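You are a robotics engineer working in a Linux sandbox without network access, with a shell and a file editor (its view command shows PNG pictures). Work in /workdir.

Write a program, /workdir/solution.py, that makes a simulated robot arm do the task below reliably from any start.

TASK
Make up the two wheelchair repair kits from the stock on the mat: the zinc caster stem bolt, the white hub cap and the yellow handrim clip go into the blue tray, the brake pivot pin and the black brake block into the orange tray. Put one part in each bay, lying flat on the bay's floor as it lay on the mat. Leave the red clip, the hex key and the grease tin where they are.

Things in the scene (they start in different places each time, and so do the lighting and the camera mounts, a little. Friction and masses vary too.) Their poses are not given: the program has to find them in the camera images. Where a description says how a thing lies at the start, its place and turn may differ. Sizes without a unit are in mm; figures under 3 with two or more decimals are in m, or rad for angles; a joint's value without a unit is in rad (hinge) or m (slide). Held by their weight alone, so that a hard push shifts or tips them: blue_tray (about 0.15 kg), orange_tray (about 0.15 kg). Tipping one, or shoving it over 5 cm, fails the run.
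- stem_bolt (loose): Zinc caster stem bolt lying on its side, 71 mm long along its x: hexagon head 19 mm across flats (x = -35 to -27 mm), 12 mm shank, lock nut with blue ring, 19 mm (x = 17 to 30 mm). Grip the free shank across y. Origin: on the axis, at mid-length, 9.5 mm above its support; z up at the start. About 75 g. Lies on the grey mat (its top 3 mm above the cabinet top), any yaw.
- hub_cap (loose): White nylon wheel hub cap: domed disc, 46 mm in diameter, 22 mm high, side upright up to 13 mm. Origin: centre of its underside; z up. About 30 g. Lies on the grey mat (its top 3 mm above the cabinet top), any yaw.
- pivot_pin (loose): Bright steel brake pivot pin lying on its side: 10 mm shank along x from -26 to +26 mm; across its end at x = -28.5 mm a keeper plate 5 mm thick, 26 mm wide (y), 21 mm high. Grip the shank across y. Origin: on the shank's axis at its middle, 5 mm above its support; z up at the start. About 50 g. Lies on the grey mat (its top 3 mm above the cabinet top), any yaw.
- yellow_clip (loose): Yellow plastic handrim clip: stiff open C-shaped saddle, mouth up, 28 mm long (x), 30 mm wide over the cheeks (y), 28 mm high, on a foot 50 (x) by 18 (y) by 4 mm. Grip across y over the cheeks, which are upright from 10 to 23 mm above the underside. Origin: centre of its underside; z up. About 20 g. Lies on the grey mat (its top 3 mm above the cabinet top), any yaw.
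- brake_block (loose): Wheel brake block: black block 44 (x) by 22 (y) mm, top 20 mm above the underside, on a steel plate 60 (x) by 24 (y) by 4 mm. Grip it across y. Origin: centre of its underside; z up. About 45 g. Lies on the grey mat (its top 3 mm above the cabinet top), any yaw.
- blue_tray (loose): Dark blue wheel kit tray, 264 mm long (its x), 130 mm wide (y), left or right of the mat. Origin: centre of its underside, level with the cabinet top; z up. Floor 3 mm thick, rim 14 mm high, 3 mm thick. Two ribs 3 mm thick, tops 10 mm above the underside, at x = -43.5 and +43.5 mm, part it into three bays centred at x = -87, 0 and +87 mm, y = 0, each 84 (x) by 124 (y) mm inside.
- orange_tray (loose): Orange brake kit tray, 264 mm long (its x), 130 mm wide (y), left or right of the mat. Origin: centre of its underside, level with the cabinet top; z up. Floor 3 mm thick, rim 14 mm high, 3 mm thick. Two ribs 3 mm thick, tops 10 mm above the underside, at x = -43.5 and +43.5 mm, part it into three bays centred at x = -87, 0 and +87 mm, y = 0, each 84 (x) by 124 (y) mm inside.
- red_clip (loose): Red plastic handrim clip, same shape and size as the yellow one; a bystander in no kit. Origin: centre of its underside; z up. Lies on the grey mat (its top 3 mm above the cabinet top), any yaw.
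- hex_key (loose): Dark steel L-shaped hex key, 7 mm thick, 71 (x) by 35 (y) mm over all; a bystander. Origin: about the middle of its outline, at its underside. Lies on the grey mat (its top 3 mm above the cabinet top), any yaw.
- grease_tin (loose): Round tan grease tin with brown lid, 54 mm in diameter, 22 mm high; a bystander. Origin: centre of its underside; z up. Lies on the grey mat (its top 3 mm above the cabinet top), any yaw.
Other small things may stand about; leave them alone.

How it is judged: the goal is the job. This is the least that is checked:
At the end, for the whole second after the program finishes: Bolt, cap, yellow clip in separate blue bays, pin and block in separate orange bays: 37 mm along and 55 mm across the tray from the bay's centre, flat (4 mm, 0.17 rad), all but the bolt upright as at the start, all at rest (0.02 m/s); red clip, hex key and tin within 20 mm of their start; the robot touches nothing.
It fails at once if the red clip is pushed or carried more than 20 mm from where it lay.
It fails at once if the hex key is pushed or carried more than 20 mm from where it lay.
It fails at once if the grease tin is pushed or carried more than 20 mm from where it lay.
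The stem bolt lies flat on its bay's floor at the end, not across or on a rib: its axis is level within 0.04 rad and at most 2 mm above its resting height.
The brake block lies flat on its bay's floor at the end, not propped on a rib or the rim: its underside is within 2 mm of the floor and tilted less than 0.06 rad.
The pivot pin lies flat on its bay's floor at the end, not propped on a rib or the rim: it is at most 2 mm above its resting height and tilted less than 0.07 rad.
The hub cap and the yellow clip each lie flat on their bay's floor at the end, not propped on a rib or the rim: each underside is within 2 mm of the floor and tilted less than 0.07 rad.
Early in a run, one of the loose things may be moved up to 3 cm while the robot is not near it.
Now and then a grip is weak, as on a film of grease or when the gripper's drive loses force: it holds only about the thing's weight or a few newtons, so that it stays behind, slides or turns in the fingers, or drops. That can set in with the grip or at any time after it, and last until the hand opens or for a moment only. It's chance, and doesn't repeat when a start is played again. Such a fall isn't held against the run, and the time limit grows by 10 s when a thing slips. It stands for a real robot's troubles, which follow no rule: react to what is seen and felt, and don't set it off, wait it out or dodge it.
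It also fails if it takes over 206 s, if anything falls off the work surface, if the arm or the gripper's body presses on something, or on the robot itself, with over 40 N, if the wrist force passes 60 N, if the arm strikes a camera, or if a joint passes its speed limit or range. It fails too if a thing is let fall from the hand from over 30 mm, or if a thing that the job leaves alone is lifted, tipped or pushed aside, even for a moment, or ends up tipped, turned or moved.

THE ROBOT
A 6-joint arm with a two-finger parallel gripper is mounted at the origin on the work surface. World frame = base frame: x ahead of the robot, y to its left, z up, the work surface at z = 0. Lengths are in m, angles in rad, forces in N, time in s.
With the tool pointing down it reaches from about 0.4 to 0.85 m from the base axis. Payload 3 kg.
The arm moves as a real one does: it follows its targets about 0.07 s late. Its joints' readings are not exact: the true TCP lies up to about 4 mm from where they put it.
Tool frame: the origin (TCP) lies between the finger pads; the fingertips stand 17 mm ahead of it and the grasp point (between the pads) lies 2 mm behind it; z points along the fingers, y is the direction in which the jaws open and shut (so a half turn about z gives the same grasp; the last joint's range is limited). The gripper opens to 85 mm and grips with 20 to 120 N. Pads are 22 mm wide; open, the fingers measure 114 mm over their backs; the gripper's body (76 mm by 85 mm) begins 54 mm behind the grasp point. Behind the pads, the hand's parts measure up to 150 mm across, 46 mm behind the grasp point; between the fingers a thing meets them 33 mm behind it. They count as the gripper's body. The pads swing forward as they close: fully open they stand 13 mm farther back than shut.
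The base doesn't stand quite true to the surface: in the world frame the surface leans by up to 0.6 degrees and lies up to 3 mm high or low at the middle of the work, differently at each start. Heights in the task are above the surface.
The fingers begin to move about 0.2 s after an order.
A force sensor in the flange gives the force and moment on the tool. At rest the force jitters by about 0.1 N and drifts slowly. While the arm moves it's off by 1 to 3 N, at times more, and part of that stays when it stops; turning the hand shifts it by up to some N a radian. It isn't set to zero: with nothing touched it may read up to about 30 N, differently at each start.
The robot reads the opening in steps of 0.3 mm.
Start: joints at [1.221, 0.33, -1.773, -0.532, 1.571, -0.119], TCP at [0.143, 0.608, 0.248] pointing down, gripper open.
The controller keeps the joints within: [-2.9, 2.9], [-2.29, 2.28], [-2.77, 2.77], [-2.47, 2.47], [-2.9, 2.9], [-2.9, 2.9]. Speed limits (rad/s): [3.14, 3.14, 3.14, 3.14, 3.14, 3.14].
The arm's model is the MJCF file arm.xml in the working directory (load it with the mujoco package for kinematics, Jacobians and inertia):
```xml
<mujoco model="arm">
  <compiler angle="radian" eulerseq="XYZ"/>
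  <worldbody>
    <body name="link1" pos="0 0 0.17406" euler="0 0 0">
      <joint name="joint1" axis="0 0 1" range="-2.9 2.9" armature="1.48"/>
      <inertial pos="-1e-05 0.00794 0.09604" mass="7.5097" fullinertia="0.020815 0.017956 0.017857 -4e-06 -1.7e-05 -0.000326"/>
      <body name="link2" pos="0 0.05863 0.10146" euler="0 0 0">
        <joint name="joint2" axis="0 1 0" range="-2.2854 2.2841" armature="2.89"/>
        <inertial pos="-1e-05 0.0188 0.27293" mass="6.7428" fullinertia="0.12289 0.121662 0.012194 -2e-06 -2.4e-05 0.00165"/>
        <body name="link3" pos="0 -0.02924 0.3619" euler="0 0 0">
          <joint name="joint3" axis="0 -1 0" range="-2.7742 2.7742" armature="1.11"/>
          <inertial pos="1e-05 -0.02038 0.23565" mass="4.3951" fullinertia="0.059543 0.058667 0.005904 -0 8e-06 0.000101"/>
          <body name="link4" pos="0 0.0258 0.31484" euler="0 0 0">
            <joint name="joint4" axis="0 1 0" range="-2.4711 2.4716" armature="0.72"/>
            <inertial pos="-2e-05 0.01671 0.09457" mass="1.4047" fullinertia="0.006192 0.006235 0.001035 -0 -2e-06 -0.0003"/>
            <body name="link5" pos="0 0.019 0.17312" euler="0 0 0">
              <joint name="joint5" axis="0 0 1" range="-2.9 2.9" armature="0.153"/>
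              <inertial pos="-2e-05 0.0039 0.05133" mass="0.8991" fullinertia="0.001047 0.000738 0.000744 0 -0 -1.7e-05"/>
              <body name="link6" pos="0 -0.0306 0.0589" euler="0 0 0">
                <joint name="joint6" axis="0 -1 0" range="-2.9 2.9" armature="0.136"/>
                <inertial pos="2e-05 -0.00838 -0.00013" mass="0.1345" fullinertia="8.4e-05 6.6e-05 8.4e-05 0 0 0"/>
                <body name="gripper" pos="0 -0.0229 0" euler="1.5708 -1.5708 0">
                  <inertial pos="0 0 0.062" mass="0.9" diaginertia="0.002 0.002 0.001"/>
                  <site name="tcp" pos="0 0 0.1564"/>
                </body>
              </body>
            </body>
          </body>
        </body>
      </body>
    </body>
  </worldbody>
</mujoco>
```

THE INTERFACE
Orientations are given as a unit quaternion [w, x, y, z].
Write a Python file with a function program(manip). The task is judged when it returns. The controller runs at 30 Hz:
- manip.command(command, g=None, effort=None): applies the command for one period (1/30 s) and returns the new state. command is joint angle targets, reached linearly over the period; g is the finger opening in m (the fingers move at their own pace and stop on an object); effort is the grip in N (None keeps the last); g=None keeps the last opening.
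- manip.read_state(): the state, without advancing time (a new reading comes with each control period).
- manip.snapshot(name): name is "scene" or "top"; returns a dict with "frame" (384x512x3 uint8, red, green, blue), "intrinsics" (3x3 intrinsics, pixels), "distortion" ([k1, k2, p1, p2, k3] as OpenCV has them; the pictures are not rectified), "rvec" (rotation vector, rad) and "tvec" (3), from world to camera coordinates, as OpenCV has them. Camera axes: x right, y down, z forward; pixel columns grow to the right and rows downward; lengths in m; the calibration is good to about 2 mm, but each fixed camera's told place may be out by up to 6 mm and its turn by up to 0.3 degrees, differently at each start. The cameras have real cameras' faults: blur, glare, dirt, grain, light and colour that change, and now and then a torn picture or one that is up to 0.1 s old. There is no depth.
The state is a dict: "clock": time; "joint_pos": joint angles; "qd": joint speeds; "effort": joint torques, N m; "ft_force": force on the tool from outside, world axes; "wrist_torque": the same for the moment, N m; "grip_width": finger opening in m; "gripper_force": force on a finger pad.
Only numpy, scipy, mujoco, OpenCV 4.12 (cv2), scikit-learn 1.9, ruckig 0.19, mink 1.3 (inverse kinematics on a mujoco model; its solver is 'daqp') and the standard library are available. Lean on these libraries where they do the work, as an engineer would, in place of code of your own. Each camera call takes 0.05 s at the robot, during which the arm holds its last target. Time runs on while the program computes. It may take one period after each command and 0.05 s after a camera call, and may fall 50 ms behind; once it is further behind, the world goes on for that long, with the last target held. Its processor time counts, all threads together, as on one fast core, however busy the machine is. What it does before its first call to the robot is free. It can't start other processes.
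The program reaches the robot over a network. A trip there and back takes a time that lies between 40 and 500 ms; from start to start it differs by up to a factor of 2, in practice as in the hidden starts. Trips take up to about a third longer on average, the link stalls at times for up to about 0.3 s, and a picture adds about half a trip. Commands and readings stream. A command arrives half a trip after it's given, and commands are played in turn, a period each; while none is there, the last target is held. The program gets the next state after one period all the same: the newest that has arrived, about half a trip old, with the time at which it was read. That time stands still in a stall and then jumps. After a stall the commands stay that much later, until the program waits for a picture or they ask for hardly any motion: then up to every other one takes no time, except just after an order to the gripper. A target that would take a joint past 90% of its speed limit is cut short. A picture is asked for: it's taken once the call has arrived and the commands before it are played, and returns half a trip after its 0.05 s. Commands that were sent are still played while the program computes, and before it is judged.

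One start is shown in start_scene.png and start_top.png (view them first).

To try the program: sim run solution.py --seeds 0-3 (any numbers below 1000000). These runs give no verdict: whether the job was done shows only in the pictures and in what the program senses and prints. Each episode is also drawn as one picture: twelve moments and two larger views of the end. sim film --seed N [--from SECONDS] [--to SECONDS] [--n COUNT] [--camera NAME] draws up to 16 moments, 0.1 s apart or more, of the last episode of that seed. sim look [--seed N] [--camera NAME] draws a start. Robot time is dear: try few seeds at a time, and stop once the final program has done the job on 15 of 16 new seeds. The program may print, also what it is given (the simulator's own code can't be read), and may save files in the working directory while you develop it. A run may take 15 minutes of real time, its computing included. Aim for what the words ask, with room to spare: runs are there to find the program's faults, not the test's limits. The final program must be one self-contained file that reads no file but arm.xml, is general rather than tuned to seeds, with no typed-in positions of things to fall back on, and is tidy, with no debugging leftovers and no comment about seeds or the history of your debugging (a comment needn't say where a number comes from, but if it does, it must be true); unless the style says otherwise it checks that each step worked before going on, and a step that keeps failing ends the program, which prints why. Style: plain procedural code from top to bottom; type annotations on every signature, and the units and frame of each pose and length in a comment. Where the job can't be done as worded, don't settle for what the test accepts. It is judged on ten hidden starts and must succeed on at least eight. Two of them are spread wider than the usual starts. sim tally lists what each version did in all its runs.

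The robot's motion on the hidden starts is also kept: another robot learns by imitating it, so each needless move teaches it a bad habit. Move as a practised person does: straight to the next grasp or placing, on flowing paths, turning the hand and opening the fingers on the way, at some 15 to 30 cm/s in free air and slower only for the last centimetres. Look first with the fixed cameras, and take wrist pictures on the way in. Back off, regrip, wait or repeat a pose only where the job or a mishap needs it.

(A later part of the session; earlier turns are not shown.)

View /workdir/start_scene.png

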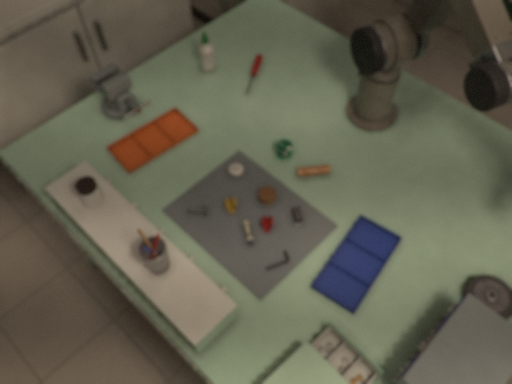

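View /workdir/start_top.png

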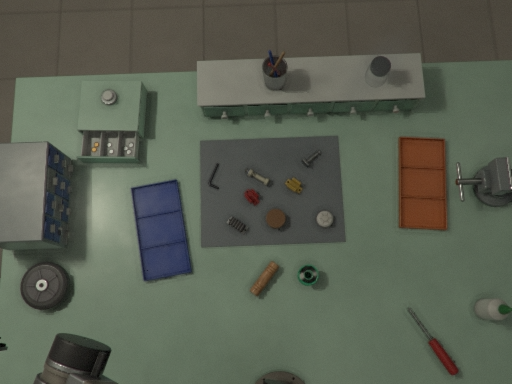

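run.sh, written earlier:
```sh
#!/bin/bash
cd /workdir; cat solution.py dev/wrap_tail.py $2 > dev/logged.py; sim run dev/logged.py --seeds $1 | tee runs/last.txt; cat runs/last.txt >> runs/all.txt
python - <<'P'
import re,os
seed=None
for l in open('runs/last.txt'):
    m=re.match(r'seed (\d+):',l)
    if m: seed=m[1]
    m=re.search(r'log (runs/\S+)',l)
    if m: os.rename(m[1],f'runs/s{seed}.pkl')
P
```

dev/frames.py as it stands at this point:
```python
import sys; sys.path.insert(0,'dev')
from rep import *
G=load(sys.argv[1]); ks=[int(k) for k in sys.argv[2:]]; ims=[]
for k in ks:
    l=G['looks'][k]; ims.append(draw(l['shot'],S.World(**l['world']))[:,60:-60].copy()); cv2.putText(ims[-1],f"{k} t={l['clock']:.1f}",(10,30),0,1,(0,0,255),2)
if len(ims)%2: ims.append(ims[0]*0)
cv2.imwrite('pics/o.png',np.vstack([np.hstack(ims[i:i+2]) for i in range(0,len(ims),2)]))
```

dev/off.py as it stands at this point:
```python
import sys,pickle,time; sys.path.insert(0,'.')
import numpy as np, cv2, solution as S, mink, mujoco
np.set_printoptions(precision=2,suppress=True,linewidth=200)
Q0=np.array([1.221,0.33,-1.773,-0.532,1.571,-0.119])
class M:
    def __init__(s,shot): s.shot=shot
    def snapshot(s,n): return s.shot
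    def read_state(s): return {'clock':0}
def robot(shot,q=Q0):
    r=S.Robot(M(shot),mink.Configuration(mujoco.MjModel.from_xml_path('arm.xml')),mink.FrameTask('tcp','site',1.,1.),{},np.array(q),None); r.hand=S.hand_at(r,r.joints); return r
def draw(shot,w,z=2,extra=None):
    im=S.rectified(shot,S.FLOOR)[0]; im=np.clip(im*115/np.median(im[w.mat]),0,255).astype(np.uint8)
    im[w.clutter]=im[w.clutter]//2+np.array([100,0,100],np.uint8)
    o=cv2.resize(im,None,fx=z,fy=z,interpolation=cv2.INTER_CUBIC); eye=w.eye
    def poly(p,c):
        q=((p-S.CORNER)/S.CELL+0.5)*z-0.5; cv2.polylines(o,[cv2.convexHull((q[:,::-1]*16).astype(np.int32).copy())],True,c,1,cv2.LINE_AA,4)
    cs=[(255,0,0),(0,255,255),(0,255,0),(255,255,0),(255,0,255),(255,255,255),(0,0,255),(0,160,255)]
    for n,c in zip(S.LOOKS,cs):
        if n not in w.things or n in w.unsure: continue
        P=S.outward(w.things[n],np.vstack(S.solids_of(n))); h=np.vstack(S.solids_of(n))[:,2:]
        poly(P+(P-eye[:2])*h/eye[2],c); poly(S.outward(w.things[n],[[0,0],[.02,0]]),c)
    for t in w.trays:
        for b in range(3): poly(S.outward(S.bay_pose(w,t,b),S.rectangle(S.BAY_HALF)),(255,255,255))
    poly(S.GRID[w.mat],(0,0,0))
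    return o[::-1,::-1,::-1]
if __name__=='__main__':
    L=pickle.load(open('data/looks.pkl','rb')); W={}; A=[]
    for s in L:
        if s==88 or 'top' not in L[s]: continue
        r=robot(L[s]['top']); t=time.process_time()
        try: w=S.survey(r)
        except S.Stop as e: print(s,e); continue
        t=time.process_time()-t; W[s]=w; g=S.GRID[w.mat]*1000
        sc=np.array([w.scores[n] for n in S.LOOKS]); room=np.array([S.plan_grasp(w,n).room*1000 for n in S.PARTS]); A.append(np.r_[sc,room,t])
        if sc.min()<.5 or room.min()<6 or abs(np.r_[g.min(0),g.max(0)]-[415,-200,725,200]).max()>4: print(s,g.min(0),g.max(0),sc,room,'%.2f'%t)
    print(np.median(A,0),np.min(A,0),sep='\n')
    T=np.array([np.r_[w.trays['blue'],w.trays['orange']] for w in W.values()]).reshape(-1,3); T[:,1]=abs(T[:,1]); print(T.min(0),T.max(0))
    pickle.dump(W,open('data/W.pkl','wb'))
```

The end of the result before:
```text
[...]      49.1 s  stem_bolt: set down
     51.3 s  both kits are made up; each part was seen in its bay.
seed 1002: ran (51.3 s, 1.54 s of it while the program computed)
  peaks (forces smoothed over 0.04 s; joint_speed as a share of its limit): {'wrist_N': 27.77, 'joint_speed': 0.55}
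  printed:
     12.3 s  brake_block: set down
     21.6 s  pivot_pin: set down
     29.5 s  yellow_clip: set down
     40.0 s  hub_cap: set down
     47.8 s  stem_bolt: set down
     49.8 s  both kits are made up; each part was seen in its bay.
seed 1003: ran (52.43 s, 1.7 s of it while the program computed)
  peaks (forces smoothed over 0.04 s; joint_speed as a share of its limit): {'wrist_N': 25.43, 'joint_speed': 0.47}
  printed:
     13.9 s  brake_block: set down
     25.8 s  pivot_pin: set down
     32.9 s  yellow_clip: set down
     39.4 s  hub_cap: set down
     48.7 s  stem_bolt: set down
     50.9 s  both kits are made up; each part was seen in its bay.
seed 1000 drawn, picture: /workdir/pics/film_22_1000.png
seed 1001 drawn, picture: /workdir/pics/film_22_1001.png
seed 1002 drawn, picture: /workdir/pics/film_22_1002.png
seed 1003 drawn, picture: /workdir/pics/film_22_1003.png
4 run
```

```bash
cd /workdir && cat > dev/ends.py <<'P'
import sys,glob,cv2,numpy as np,os
ims=[]
for s in sys.argv[1:]:
    f=max(glob.glob(f'pics/film_*_{s}.png'),key=os.path.getmtime); im=cv2.imread(f)[675:]
    top=cv2.resize(im[130:370,60:560],None,fx=1.8,fy=1.8,interpolation=cv2.INTER_CUBIC)
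    sc=cv2.resize(im[60:420,700:1160],(int(460*top.shape[0]/360),top.shape[0]),interpolation=cv2.INTER_CUBIC)
    o=np.hstack([top,sc]); cv2.putText(o,s,(5,22),0,.8,(0,255,255),2); ims.append(o)
cv2.imwrite('pics/o.png',np.vstack(ims))
P
python dev/ends.py 1000 1001 1002 1003
```

View /workdir/pics/o.png

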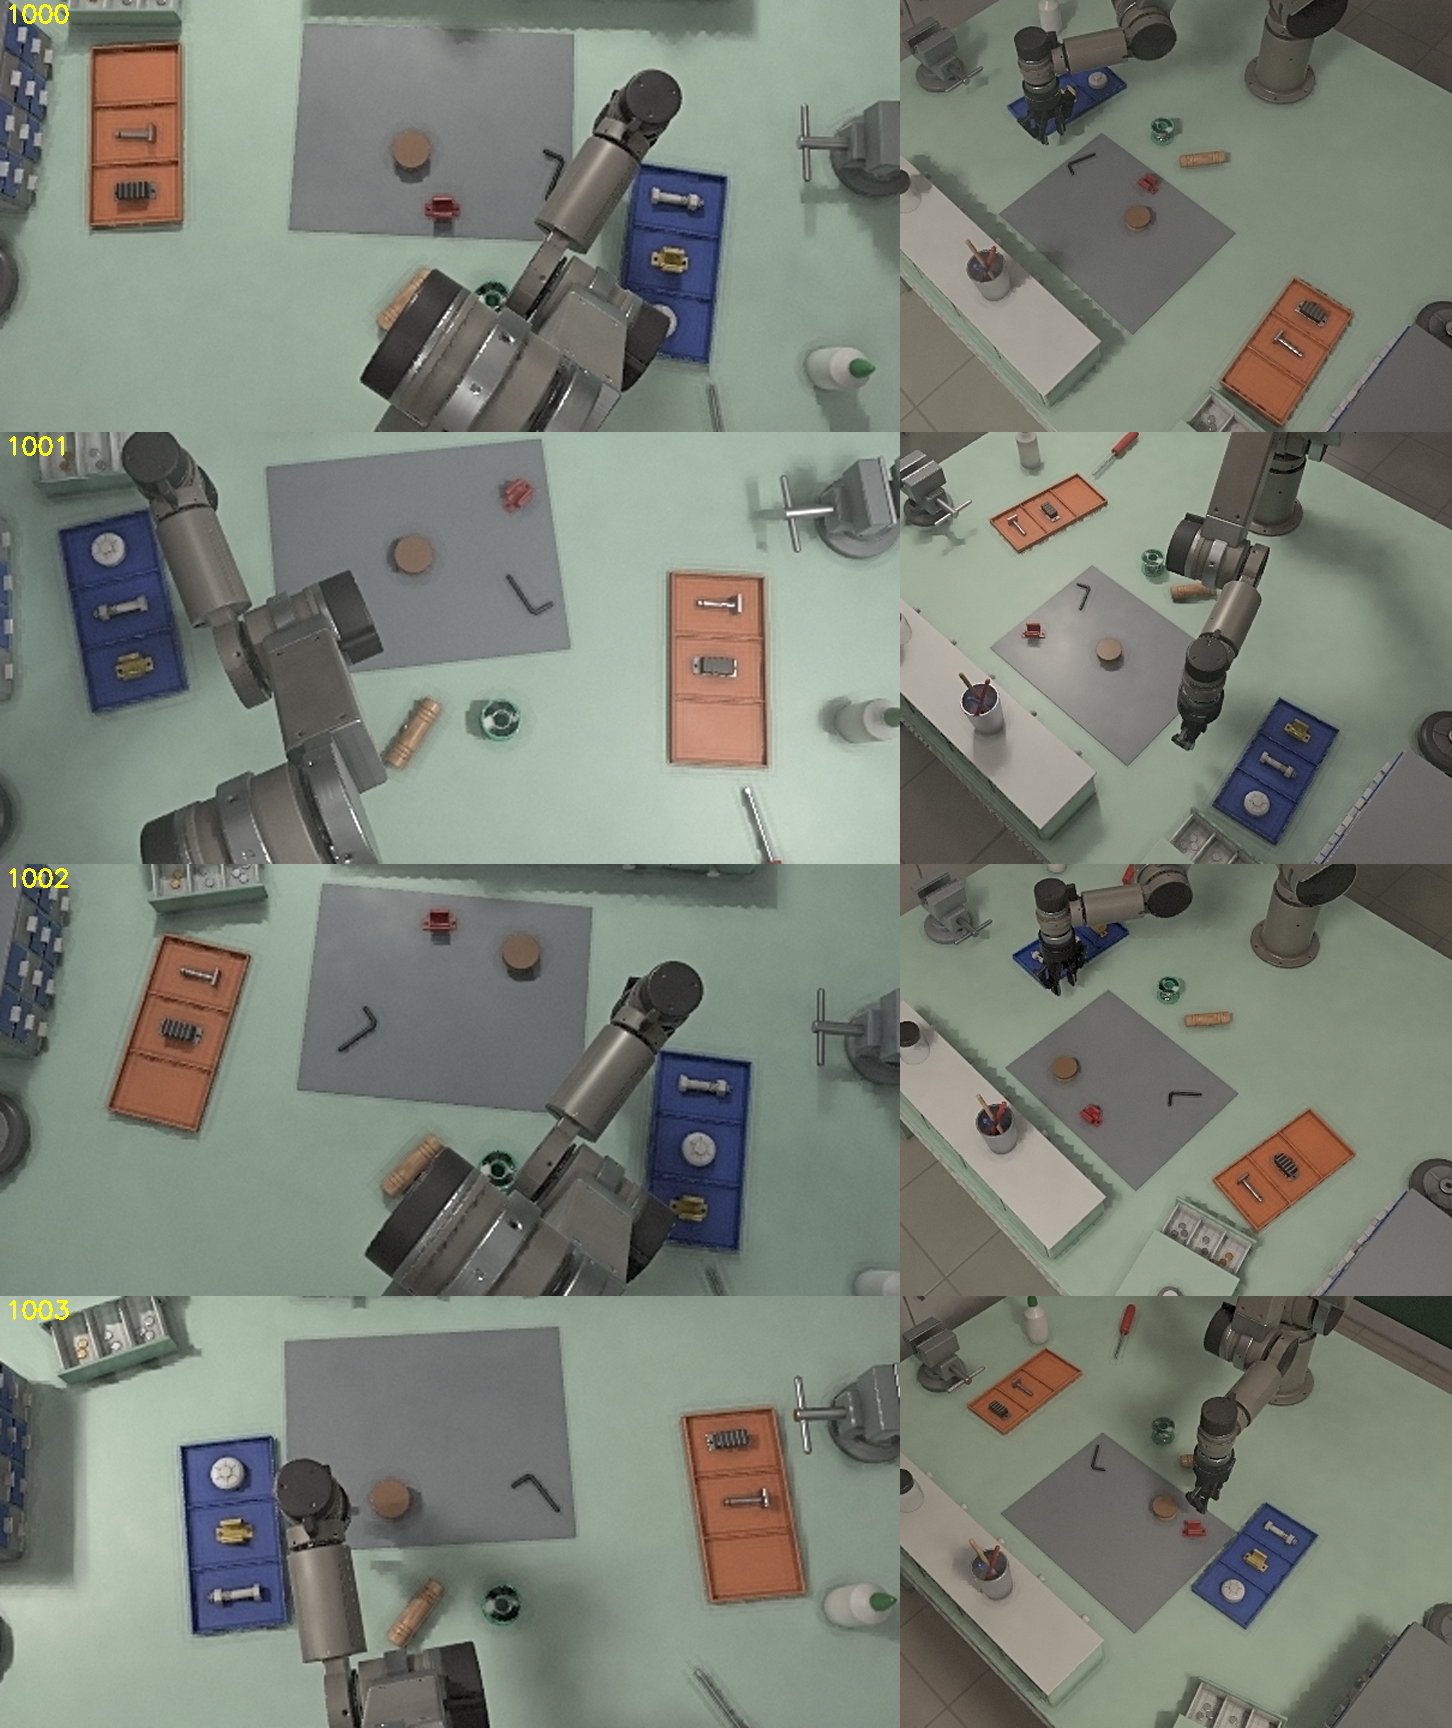

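```bash
cd /workdir && sim run solution.py --seeds 1004-1007 | tee -a runs/final.txt; python dev/ends.py 1004 1005 1006 1007
```

View /workdir/pics/o.png

```text
seed 1004: ran (55.32 s, 1.66 s of it while the program computed)
  peaks (forces smoothed over 0.04 s; joint_speed as a share of its limit): {'wrist_N': 23.45, 'joint_speed': 0.45}
  printed:
      7.8 s  brake_block: slipped from the fingers
     18.3 s  brake_block: set down
     31.3 s  pivot_pin: set down
     38.1 s  yellow_clip: set down
     44.3 s  hub_cap: set down
     51.5 s  stem_bolt: set down
     53.8 s  both kits are made up; each part was seen in its bay.
seed 1005: ran (61.13 s, 1.92 s of it while the program computed)
  peaks (forces smoothed over 0.04 s; joint_speed as a share of its limit): {'wrist_N': 40.91, 'joint_speed': 0.57}
  printed:
      9.0 s  brake_block: slipped from the fingers
     15.7 s  brake_block: set down
     37.1 s  pivot_pin: set down
     44.1 s  yellow_clip: set down
     50.1 s  hub_cap: set down
     57.2 s  stem_bolt: set down
     59.6 s  both kits are made up; each part was seen in its bay.
seed 1006: ran (46.44 s, 1.47 s of it while the program computed)
  peaks (forces smoothed over 0.04 s; joint_speed as a share of its limit): {'wrist_N': 25.04, 'joint_speed': 0.64}
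  printed:
     11.8 s  brake_block: set down
     21.5 s  pivot_pin: set down
     28.2 s  yellow_clip: set down
     38.2 s  hub_cap: set down
     43.0 s  stem_bolt: set down
     45.0 s  both kits are made up; each part was seen in its bay.
seed 1007: ran (47.23 s, 1.45 s of it while the program computed)
  peaks (forces smoothed over 0.04 s; joint_speed as a share of its limit): {'wrist_N': 21.59, 'joint_speed': 0.58}
  printed:
     11.5 s  brake_block: set down
     23.9 s  pivot_pin: set down
     30.8 s  yellow_clip: set down
     37.0 s  hub_cap: set down
     43.8 s  stem_bolt: set down
     45.8 s  both kits are made up; each part was seen in its bay.
seed 1004 drawn, picture: /workdir/pics/film_26_1004.png
seed 1005 drawn, picture: /workdir/pics/film_26_1005.png
seed 1006 drawn, picture: /workdir/pics/film_26_1006.png
seed 1007 drawn, picture: /workdir/pics/film_26_1007.png
4 run
```

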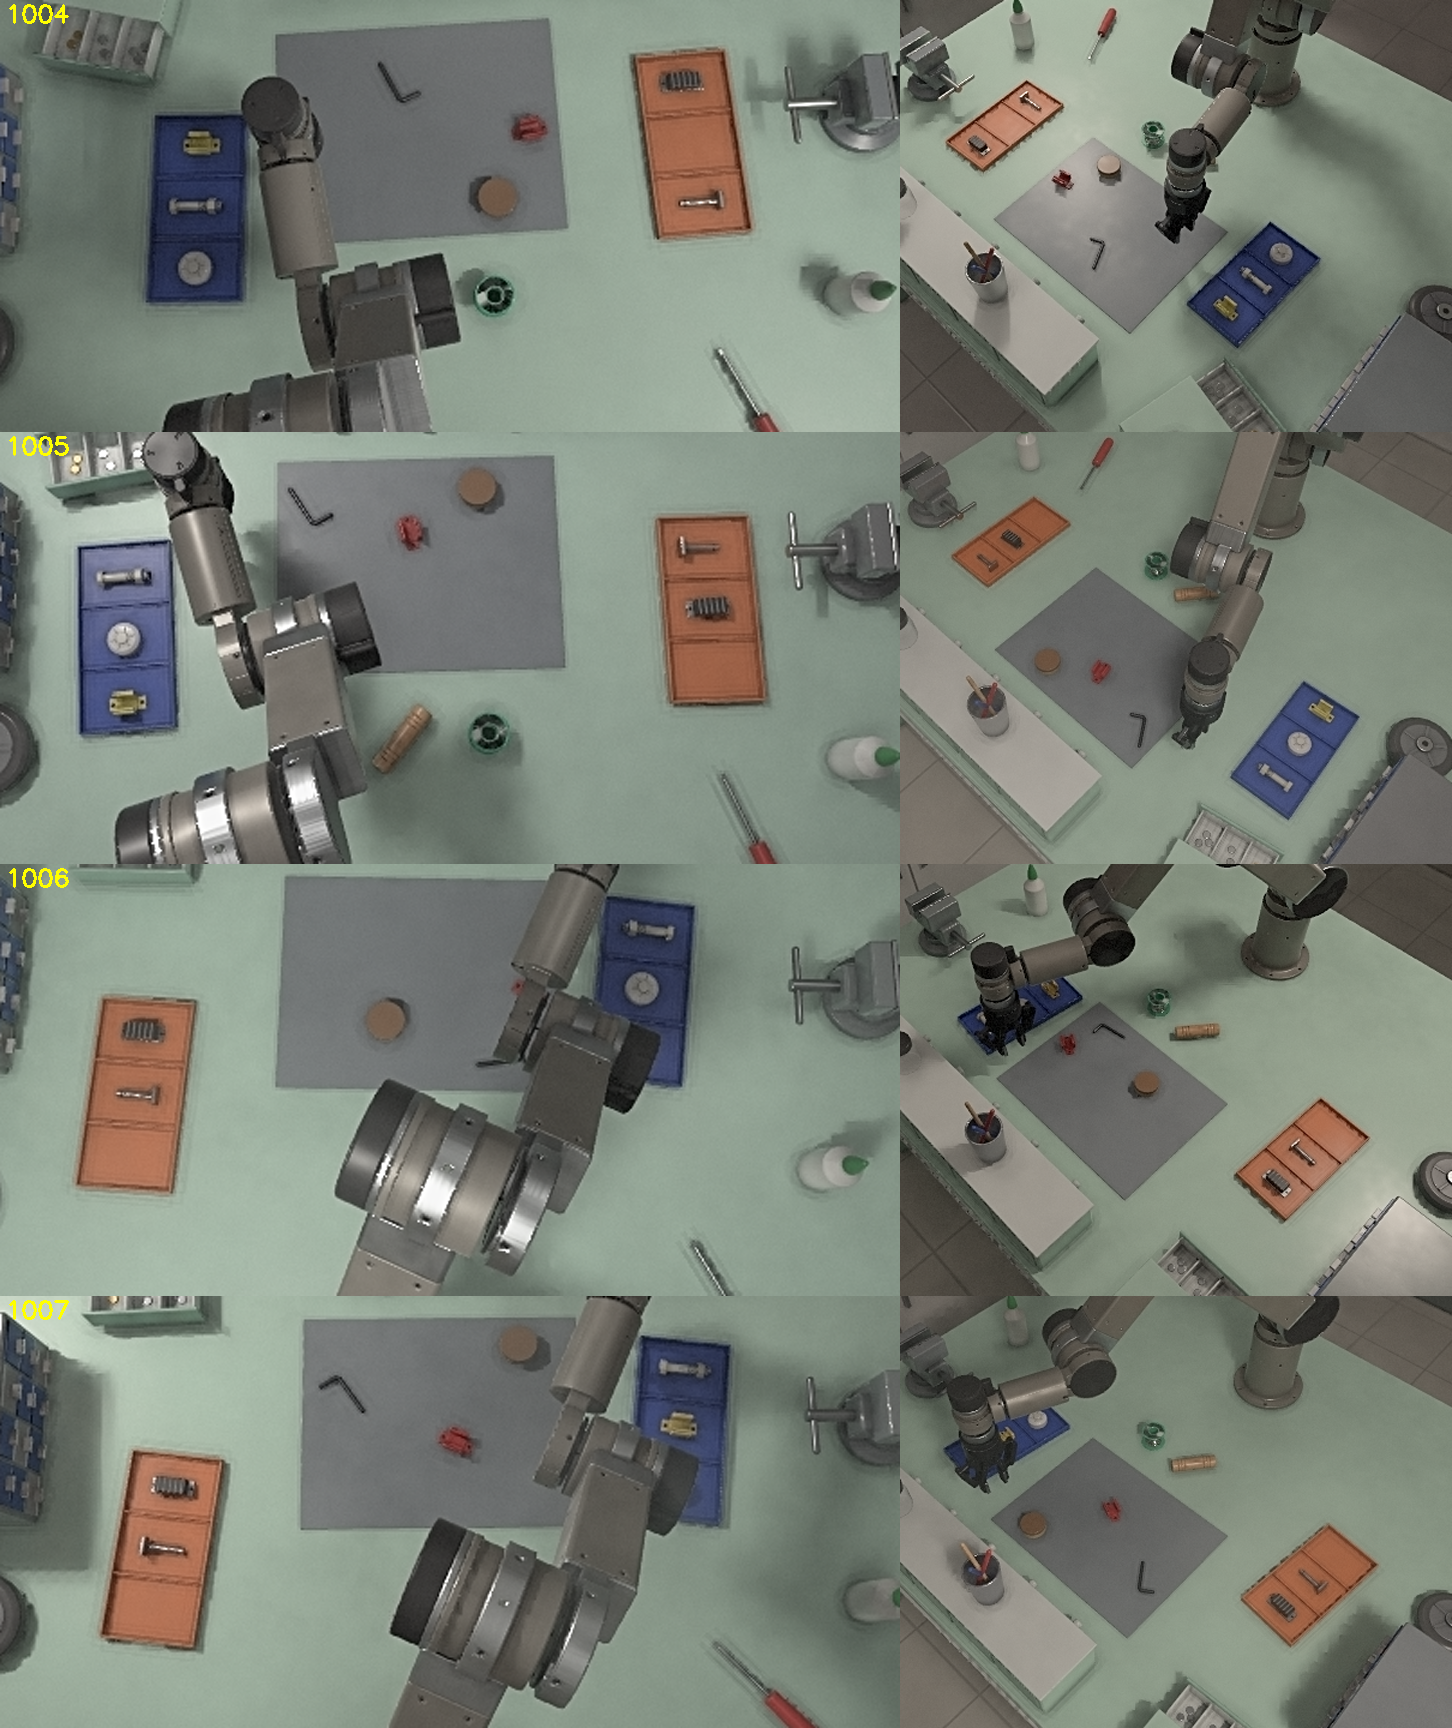

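```bash
cd /workdir && sim film --seed 1005 --from 14 --to 38 --n 16 --camera scene; sim tally | tail -2
```

```text
picture: /workdir/pics/part_3_1005.png
version 9, dev/logged.py: 3 runs, on seeds 5,39,112; peak wrist force 28 N, highest fall 1 mm, largest shift of a thing to be left alone 0 mm
version 10, solution.py as it stands: 8 runs, on seeds 1000-1007; peak wrist force 41 N, highest fall 3 mm, largest shift of a thing to be left alone 0 mm
```

View /workdir/pics/part_3_1005.png

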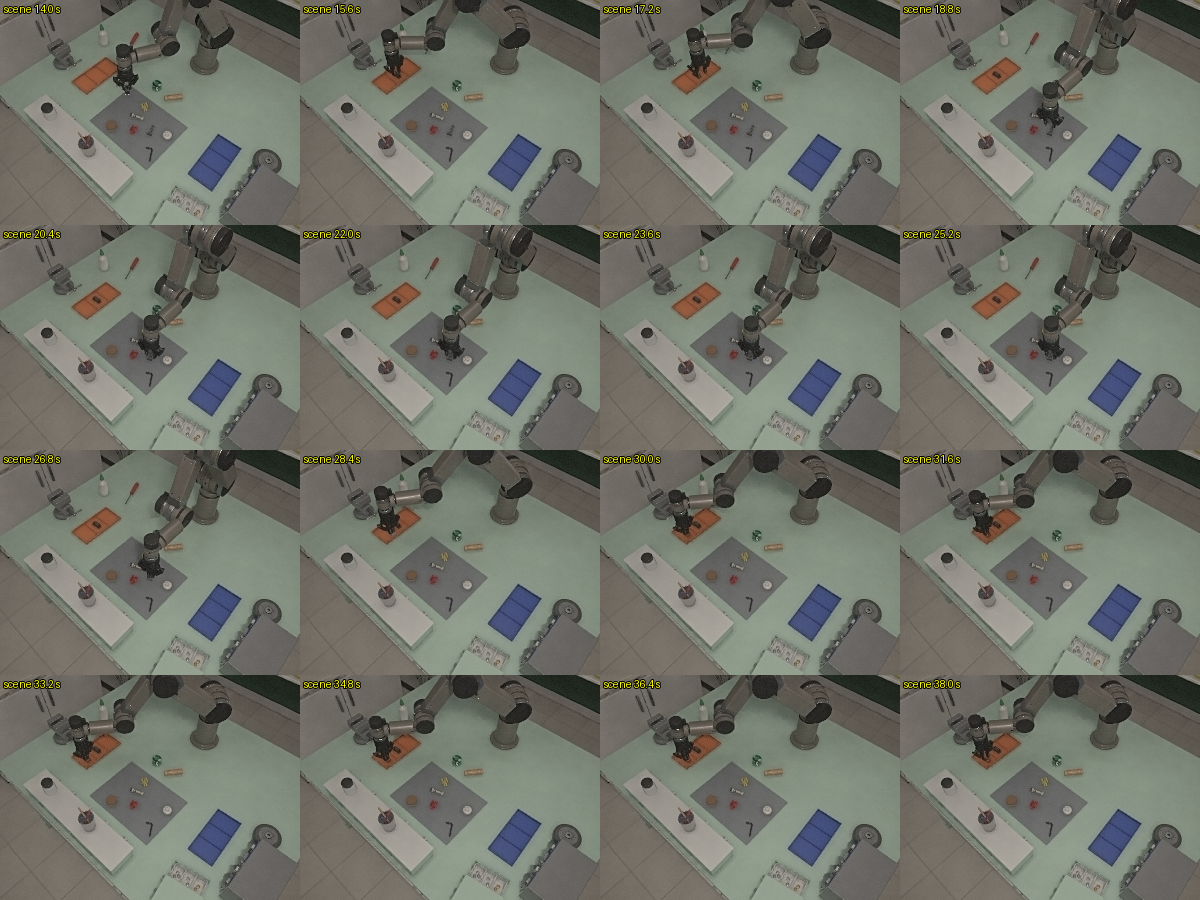

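```bash
cd /workdir && dev/run.sh 1005 && python dev/rep.py 1005
```

```text
seed 1005: ran (53.87 s, 1.6 s of it while the program computed)
  peaks (forces smoothed over 0.04 s; joint_speed as a share of its limit): {'wrist_N': 27.02, 'joint_speed': 0.41}
  printed:
     10.4 s  brake_block: set down
     29.6 s  pivot_pin: set down
     36.7 s  yellow_clip: set down
     42.7 s  hub_cap: set down
     50.1 s  stem_bolt: set down
     52.3 s  both kits are made up; each part was seen in its bay.
    log runs/r225463241.pkl
seed 1005 drawn, picture: /workdir/pics/film_27_1005.png
1 run
== seed 1005
0 1.2 cpu 0.89  None 
1 5.3 cpu 0.18  None  brake_block:[2.2 3.3]2d s=0.70 orange:[-12.   12.4  -0. ]
2 7.6 cpu 0.08 brake_block [ 472.  -164.2   -6.3   -4.2] 
3 10.4 cpu 0.08 brake_block [ 497.1 -406.5   -5.1   -2.7]  brake_block?
4 20.3 cpu 0.31 pivot_pin [564.8  75.8  -7.5  -4.2]  yellow_clip:[-0.7  0.6]1d s=0.68 brake_block:[-0.2 11. ]-5d s=0.78 bay1[-0.2 10.8] blue:[-1.4  0.   0.2]
5 29.7 cpu 0.08 pivot_pin [ 583.6 -396.1   -6.9   -2.1]  pivot_pin?
6 33.2 cpu 0.15 yellow_clip [479.1 -46.9  -6.9  -5.4]  pivot_pin:[-0.8  3.9]-0d s=0.78 bay2[-0.6  6.5]
7 36.7 cpu 0.08 yellow_clip [389.7 403.2  -5.7  -4.8]  yellow_clip? blue:[-8.   0.4 -0.5]
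8 39.9 cpu 0.12 hub_cap [530.3 153.9  -6.9  -3.6]  yellow_clip:[-0.5 -1.5]0d s=0.80 bay0[-2.5 -1.6] blue:[ 9.9 -0.3  0.4]
9 42.7 cpu 0.08 hub_cap [477.8 408.4  -6.9  -8.7]  hub_cap? blue:[-7.1  1.4  0.9]
10 46.4 cpu 0.09 stem_bolt [551.2 -29.8  -6.6  -3.3]  hub_cap:[-0.9  0.1]-0d s=0.88 bay1[-0.5 -0.1] blue:[ 6.7 -1.2 -1. ]
11 50.1 cpu 0.07 stem_bolt [564.5 416.8  -5.7  -9. ]  stem_bolt?
12 52.3 cpu 0.18  [617.1 259.5  -8.7  -4.8]  stem_bolt:[-1.4 -1. ]-2d s=0.80 bay2[-3.1  2.7] blue:[ 1.7 -1.7 -1.2]
feel 5.9s from 27.5 felt 20.2 peak 8
feel 5.5s from 29.9 felt 23.5 peak 8
level [ 1.  -0.1  0.7 -0.  -0.  -0.1]
 hold 20.3 pivot_pin 23/8.7 23/8.7 23/8.7 23/8.7 22/8.7 23/8.3 23/8.3 23/8.3 23/8.3 23/8.3 23/8.3 23/8.3 23/8.3 23/8.3 23/8.3 23/8.3 23/8.3 23/8.3 23/8.3 23/8.3 23/8.3 23/8.3 23/8.3 23/8.3 23/8.3 23/8.3 23/8.3 23/8.3 23/8.3 23/8.3 23/8.3 24/8.3 24/8.3
```

```bash
cd /workdir && cat > dev/traybias.py <<'P'
import sys,glob; sys.path.insert(0,'dev')
from off import *
out=[]
for f in sorted(glob.glob('runs/s*.pkl')):
    G=pickle.load(open(f,'rb')); r=robot(None); LK=G['looks']; fits={'blue':[],'orange':[]}
    for k,l in enumerate(LK):
        w=l['world']; r.joints=l['q']; plan,seen=S.rectified(l['shot'],S.FLOOR); seen&=~S.hidden_cells(r,w['eye'])
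        colour=plan/np.median(plan[w['mat']&seen],axis=0)
        for t in fits:
            p0=LK[max(k-1,0)]['world']['trays'][t]; p=S.fit_tray(S.tray_colour(colour,t),seen,p0,w['eye'])
            fits[t].append((k,l['clock'],seen[S.covered([S.outward(p,S.rectangle(S.TRAY_HALF))])].mean(),p,l['held']))
    for t,F in fits.items():
        full=[x for x in F if x[2]>.95 and x[1]>10]
        if not full: continue
        for x in F:
            if x[1]<10 or x[2]>.95: continue
            ref=min(full,key=lambda y:abs(y[0]-x[0]-.1))[3]
            e=S.inward(ref,x[3])*1000; out.append((np.abs(e).max(),f,t,x[0],round(x[2],2),e,round(np.degrees(x[3][2]-ref[2]),1),x[4]))
out.sort(key=lambda o:-o[0]); print(len(out),np.percentile([o[0] for o in out],[50,90,99]))
for o in out[:14]: print(o[1:])
P
python dev/traybias.py; python dev/frames.py 1005 7 8 9 12
```

View /workdir/pics/o.png

```text
83 [0.53 1.7  7.21]
('runs/s1005.pkl', 'blue', 7, np.float64(0.66), array([-9.87,  0.89]), np.float64(-0.4), 'yellow_clip')
('runs/s1005.pkl', 'blue', 9, np.float64(0.33), array([-6.63,  1.6 ]), np.float64(1.0), 'hub_cap')
('runs/s6.pkl', 'orange', 6, np.float64(0.36), array([ 5.02, -0.3 ]), np.float64(-0.3), 'pivot_pin')
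('runs/s1005.pkl', 'blue', 11, np.float64(0.23), array([-3.63,  2.62]), np.float64(2.5), 'stem_bolt')
('runs/s1.pkl', 'orange', 4, np.float64(0.33), array([2.5 , 0.23]), np.float64(0.3), 'pivot_pin')
('runs/s7.pkl', 'blue', 25, np.float64(0.64), array([2.04, 0.76]), np.float64(0.2), '')
('runs/s5.pkl', 'blue', 13, np.float64(0.62), array([-2.02, -0.37]), np.float64(0.2), 'stem_bolt')
('runs/s1.pkl', 'orange', 3, np.float64(0.3), array([1.8 , 0.06]), np.float64(0.1), 'pivot_pin')
('runs/s3.pkl', 'blue', 6, np.float64(0.23), array([-1.75,  0.11]), np.float64(-0.3), 'yellow_clip')
('runs/s7.pkl', 'orange', 5, np.float64(0.33), array([ 1.53, -0.01]), np.float64(0.2), 'brake_block')
('runs/s1.pkl', 'orange', 14, np.float64(0.78), array([-1.5 , -0.31]), np.float64(0.2), '')
('runs/s5.pkl', 'blue', 14, np.float64(0.46), array([1.35, 1.4 ]), np.float64(0.1), '')
('runs/s112.pkl', 'blue', 7, np.float64(0.29), array([ 1.19, -0.28]), np.float64(0.9), 'hub_cap')
('runs/s4.pkl', 'blue', 12, np.float64(0.68), array([-1.16,  0.66]), np.float64(-0.3), 'stem_bolt')
```

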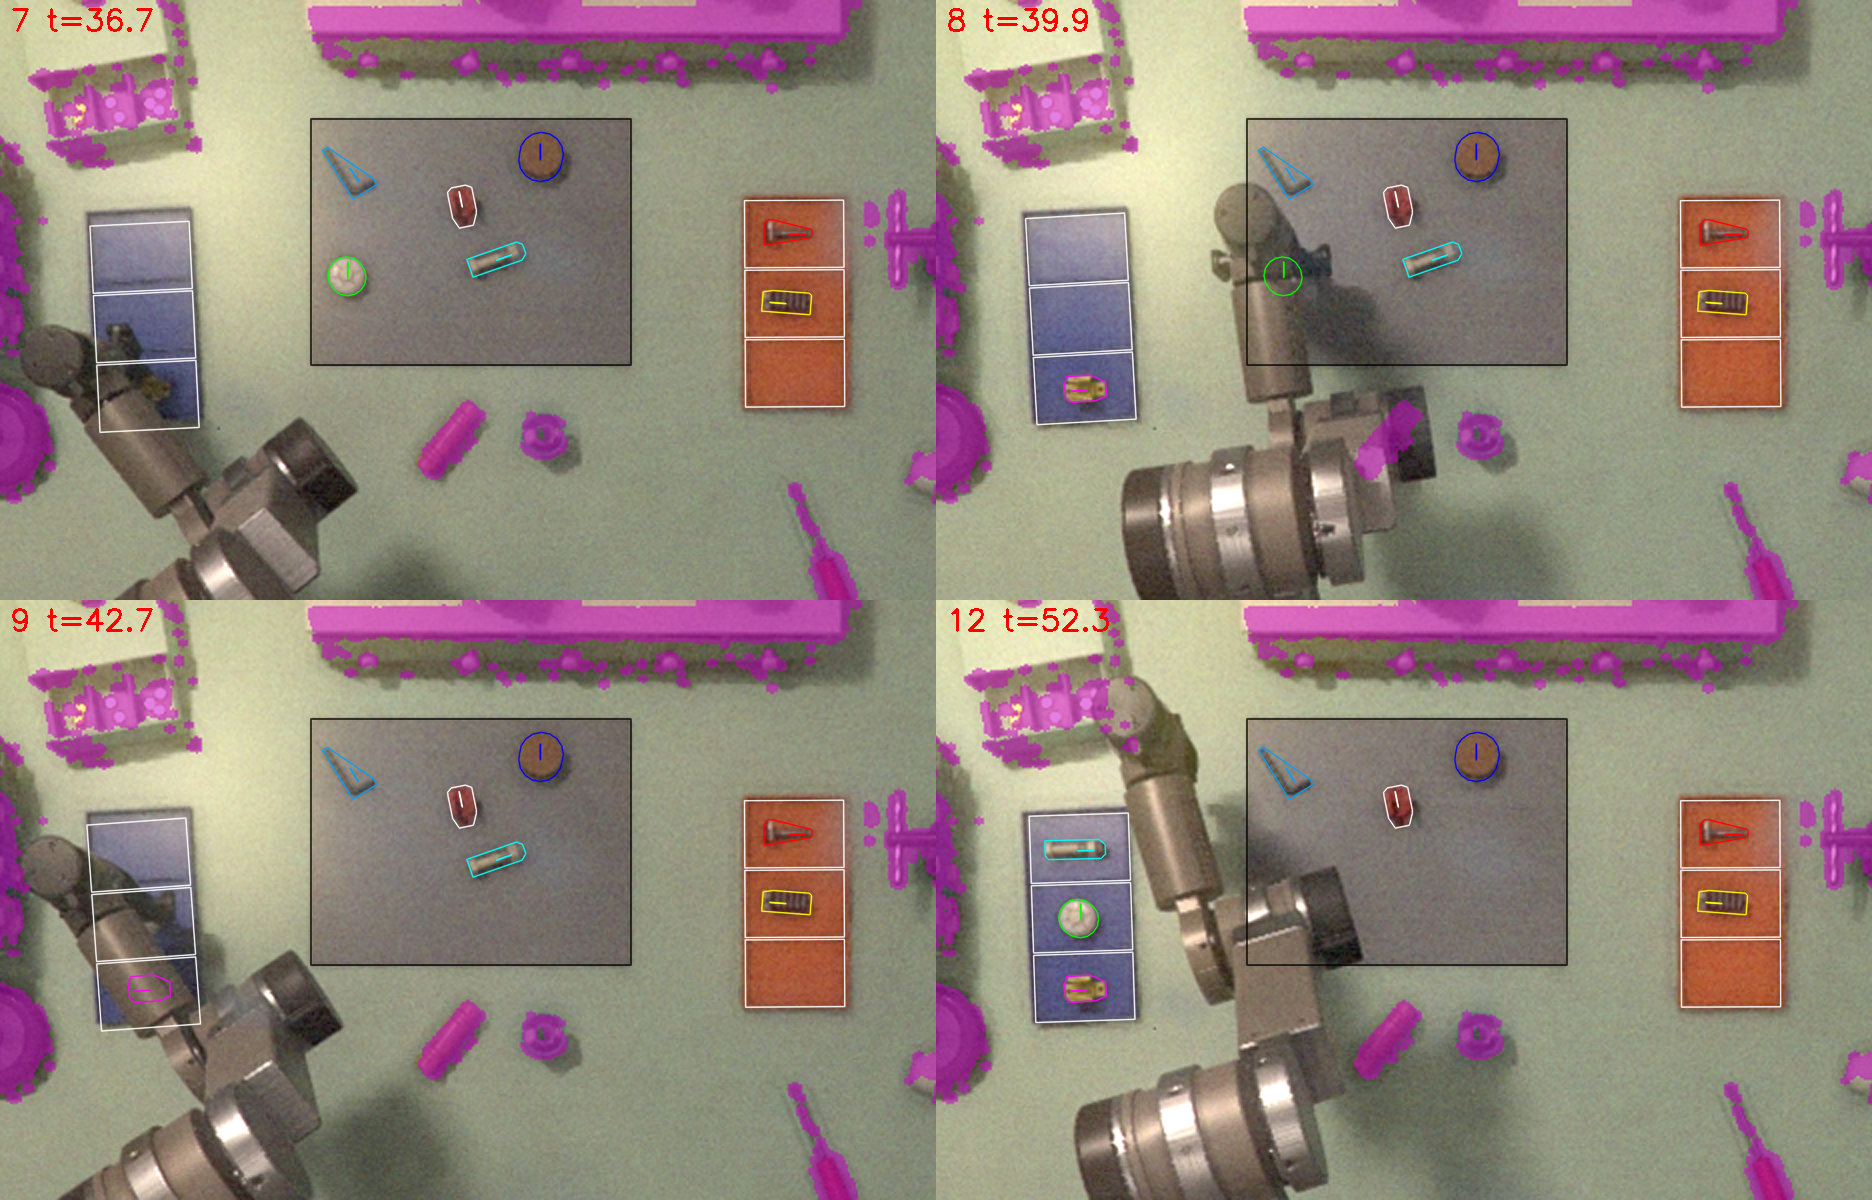

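```bash
cd /workdir && cat > dev/trayglare.py <<'P'
import sys,glob; sys.path.insert(0,'dev')
from off import *
L=pickle.load(open('data/looks.pkl','rb')); W=pickle.load(open('data/W.pkl','rb'))
rows=[]
for s,w in W.items():
    plan,seen=S.rectified(L[s]['top'],S.FLOOR); colour=plan/np.median(plan[w.mat],axis=0)
    for t,p in w.trays.items():
        T=S.blurred(S.tray_colour(colour,t),.004); ins=S.covered([S.outward(p,S.rectangle(S.TRAY_HALF-.008))])
        ring=S.covered([S.outward(p,S.rectangle(S.TRAY_HALF+.04))])&~S.covered([S.outward(p,S.rectangle(S.TRAY_HALF+.012))])
        rows.append((np.percentile(T[ins],2),np.percentile(T[ins],60),np.median(T[ring]),np.percentile(T[ring],98),s,t))
for t in('blue','orange'):
    R=sorted(r for r in rows if r[5]==t)
    for r in R[:8]: print(np.round(r[:4],3),r[4:])
    print(np.round(np.percentile([r[:4] for r in R],[0,50,100],axis=0),3).tolist())
P
sed -i 's/precision=2/precision=3/' dev/off.py; python dev/trayglare.py
```

```text
[ 0.028  0.128 -0.047 -0.039] (98, 'blue')
[ 0.036  0.069 -0.044 -0.034] (110, 'blue')
[ 0.055  0.161 -0.045 -0.037] (82, 'blue')
[ 0.058  0.085 -0.04  -0.015] (39, 'blue')
[ 0.067  0.161 -0.051 -0.001] (53, 'blue')
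[ 0.071  0.178 -0.039 -0.03 ] (47, 'blue')
[ 0.08   0.125 -0.038 -0.028] (71, 'blue')
[ 0.092  0.205 -0.04  -0.022] (0, 'blue')
[[0.028, 0.069, -0.051, -0.039], [0.182, 0.213, -0.038, -0.032], [0.241, 0.258, -0.029, 0.008]]
[ 0.095  0.155 -0.024 -0.006] (102, 'orange')
[ 0.108  0.185 -0.018 -0.004] (32, 'orange')
[ 0.11   0.162 -0.027 -0.012] (13, 'orange')
[ 0.112  0.185 -0.026 -0.013] (74, 'orange')
[ 0.113  0.177 -0.028 -0.009] (24, 'orange')
[ 0.115  0.179 -0.025 -0.005] (15, 'orange')
[ 0.122  0.165 -0.028 -0.016] (89, 'orange')
[ 0.129  0.195 -0.028 -0.006] (84, 'orange')
[[0.095, 0.155, -0.038, -0.033], [0.207, 0.227, -0.032, -0.024], [0.237, 0.261, -0.016, 0.01]]
```

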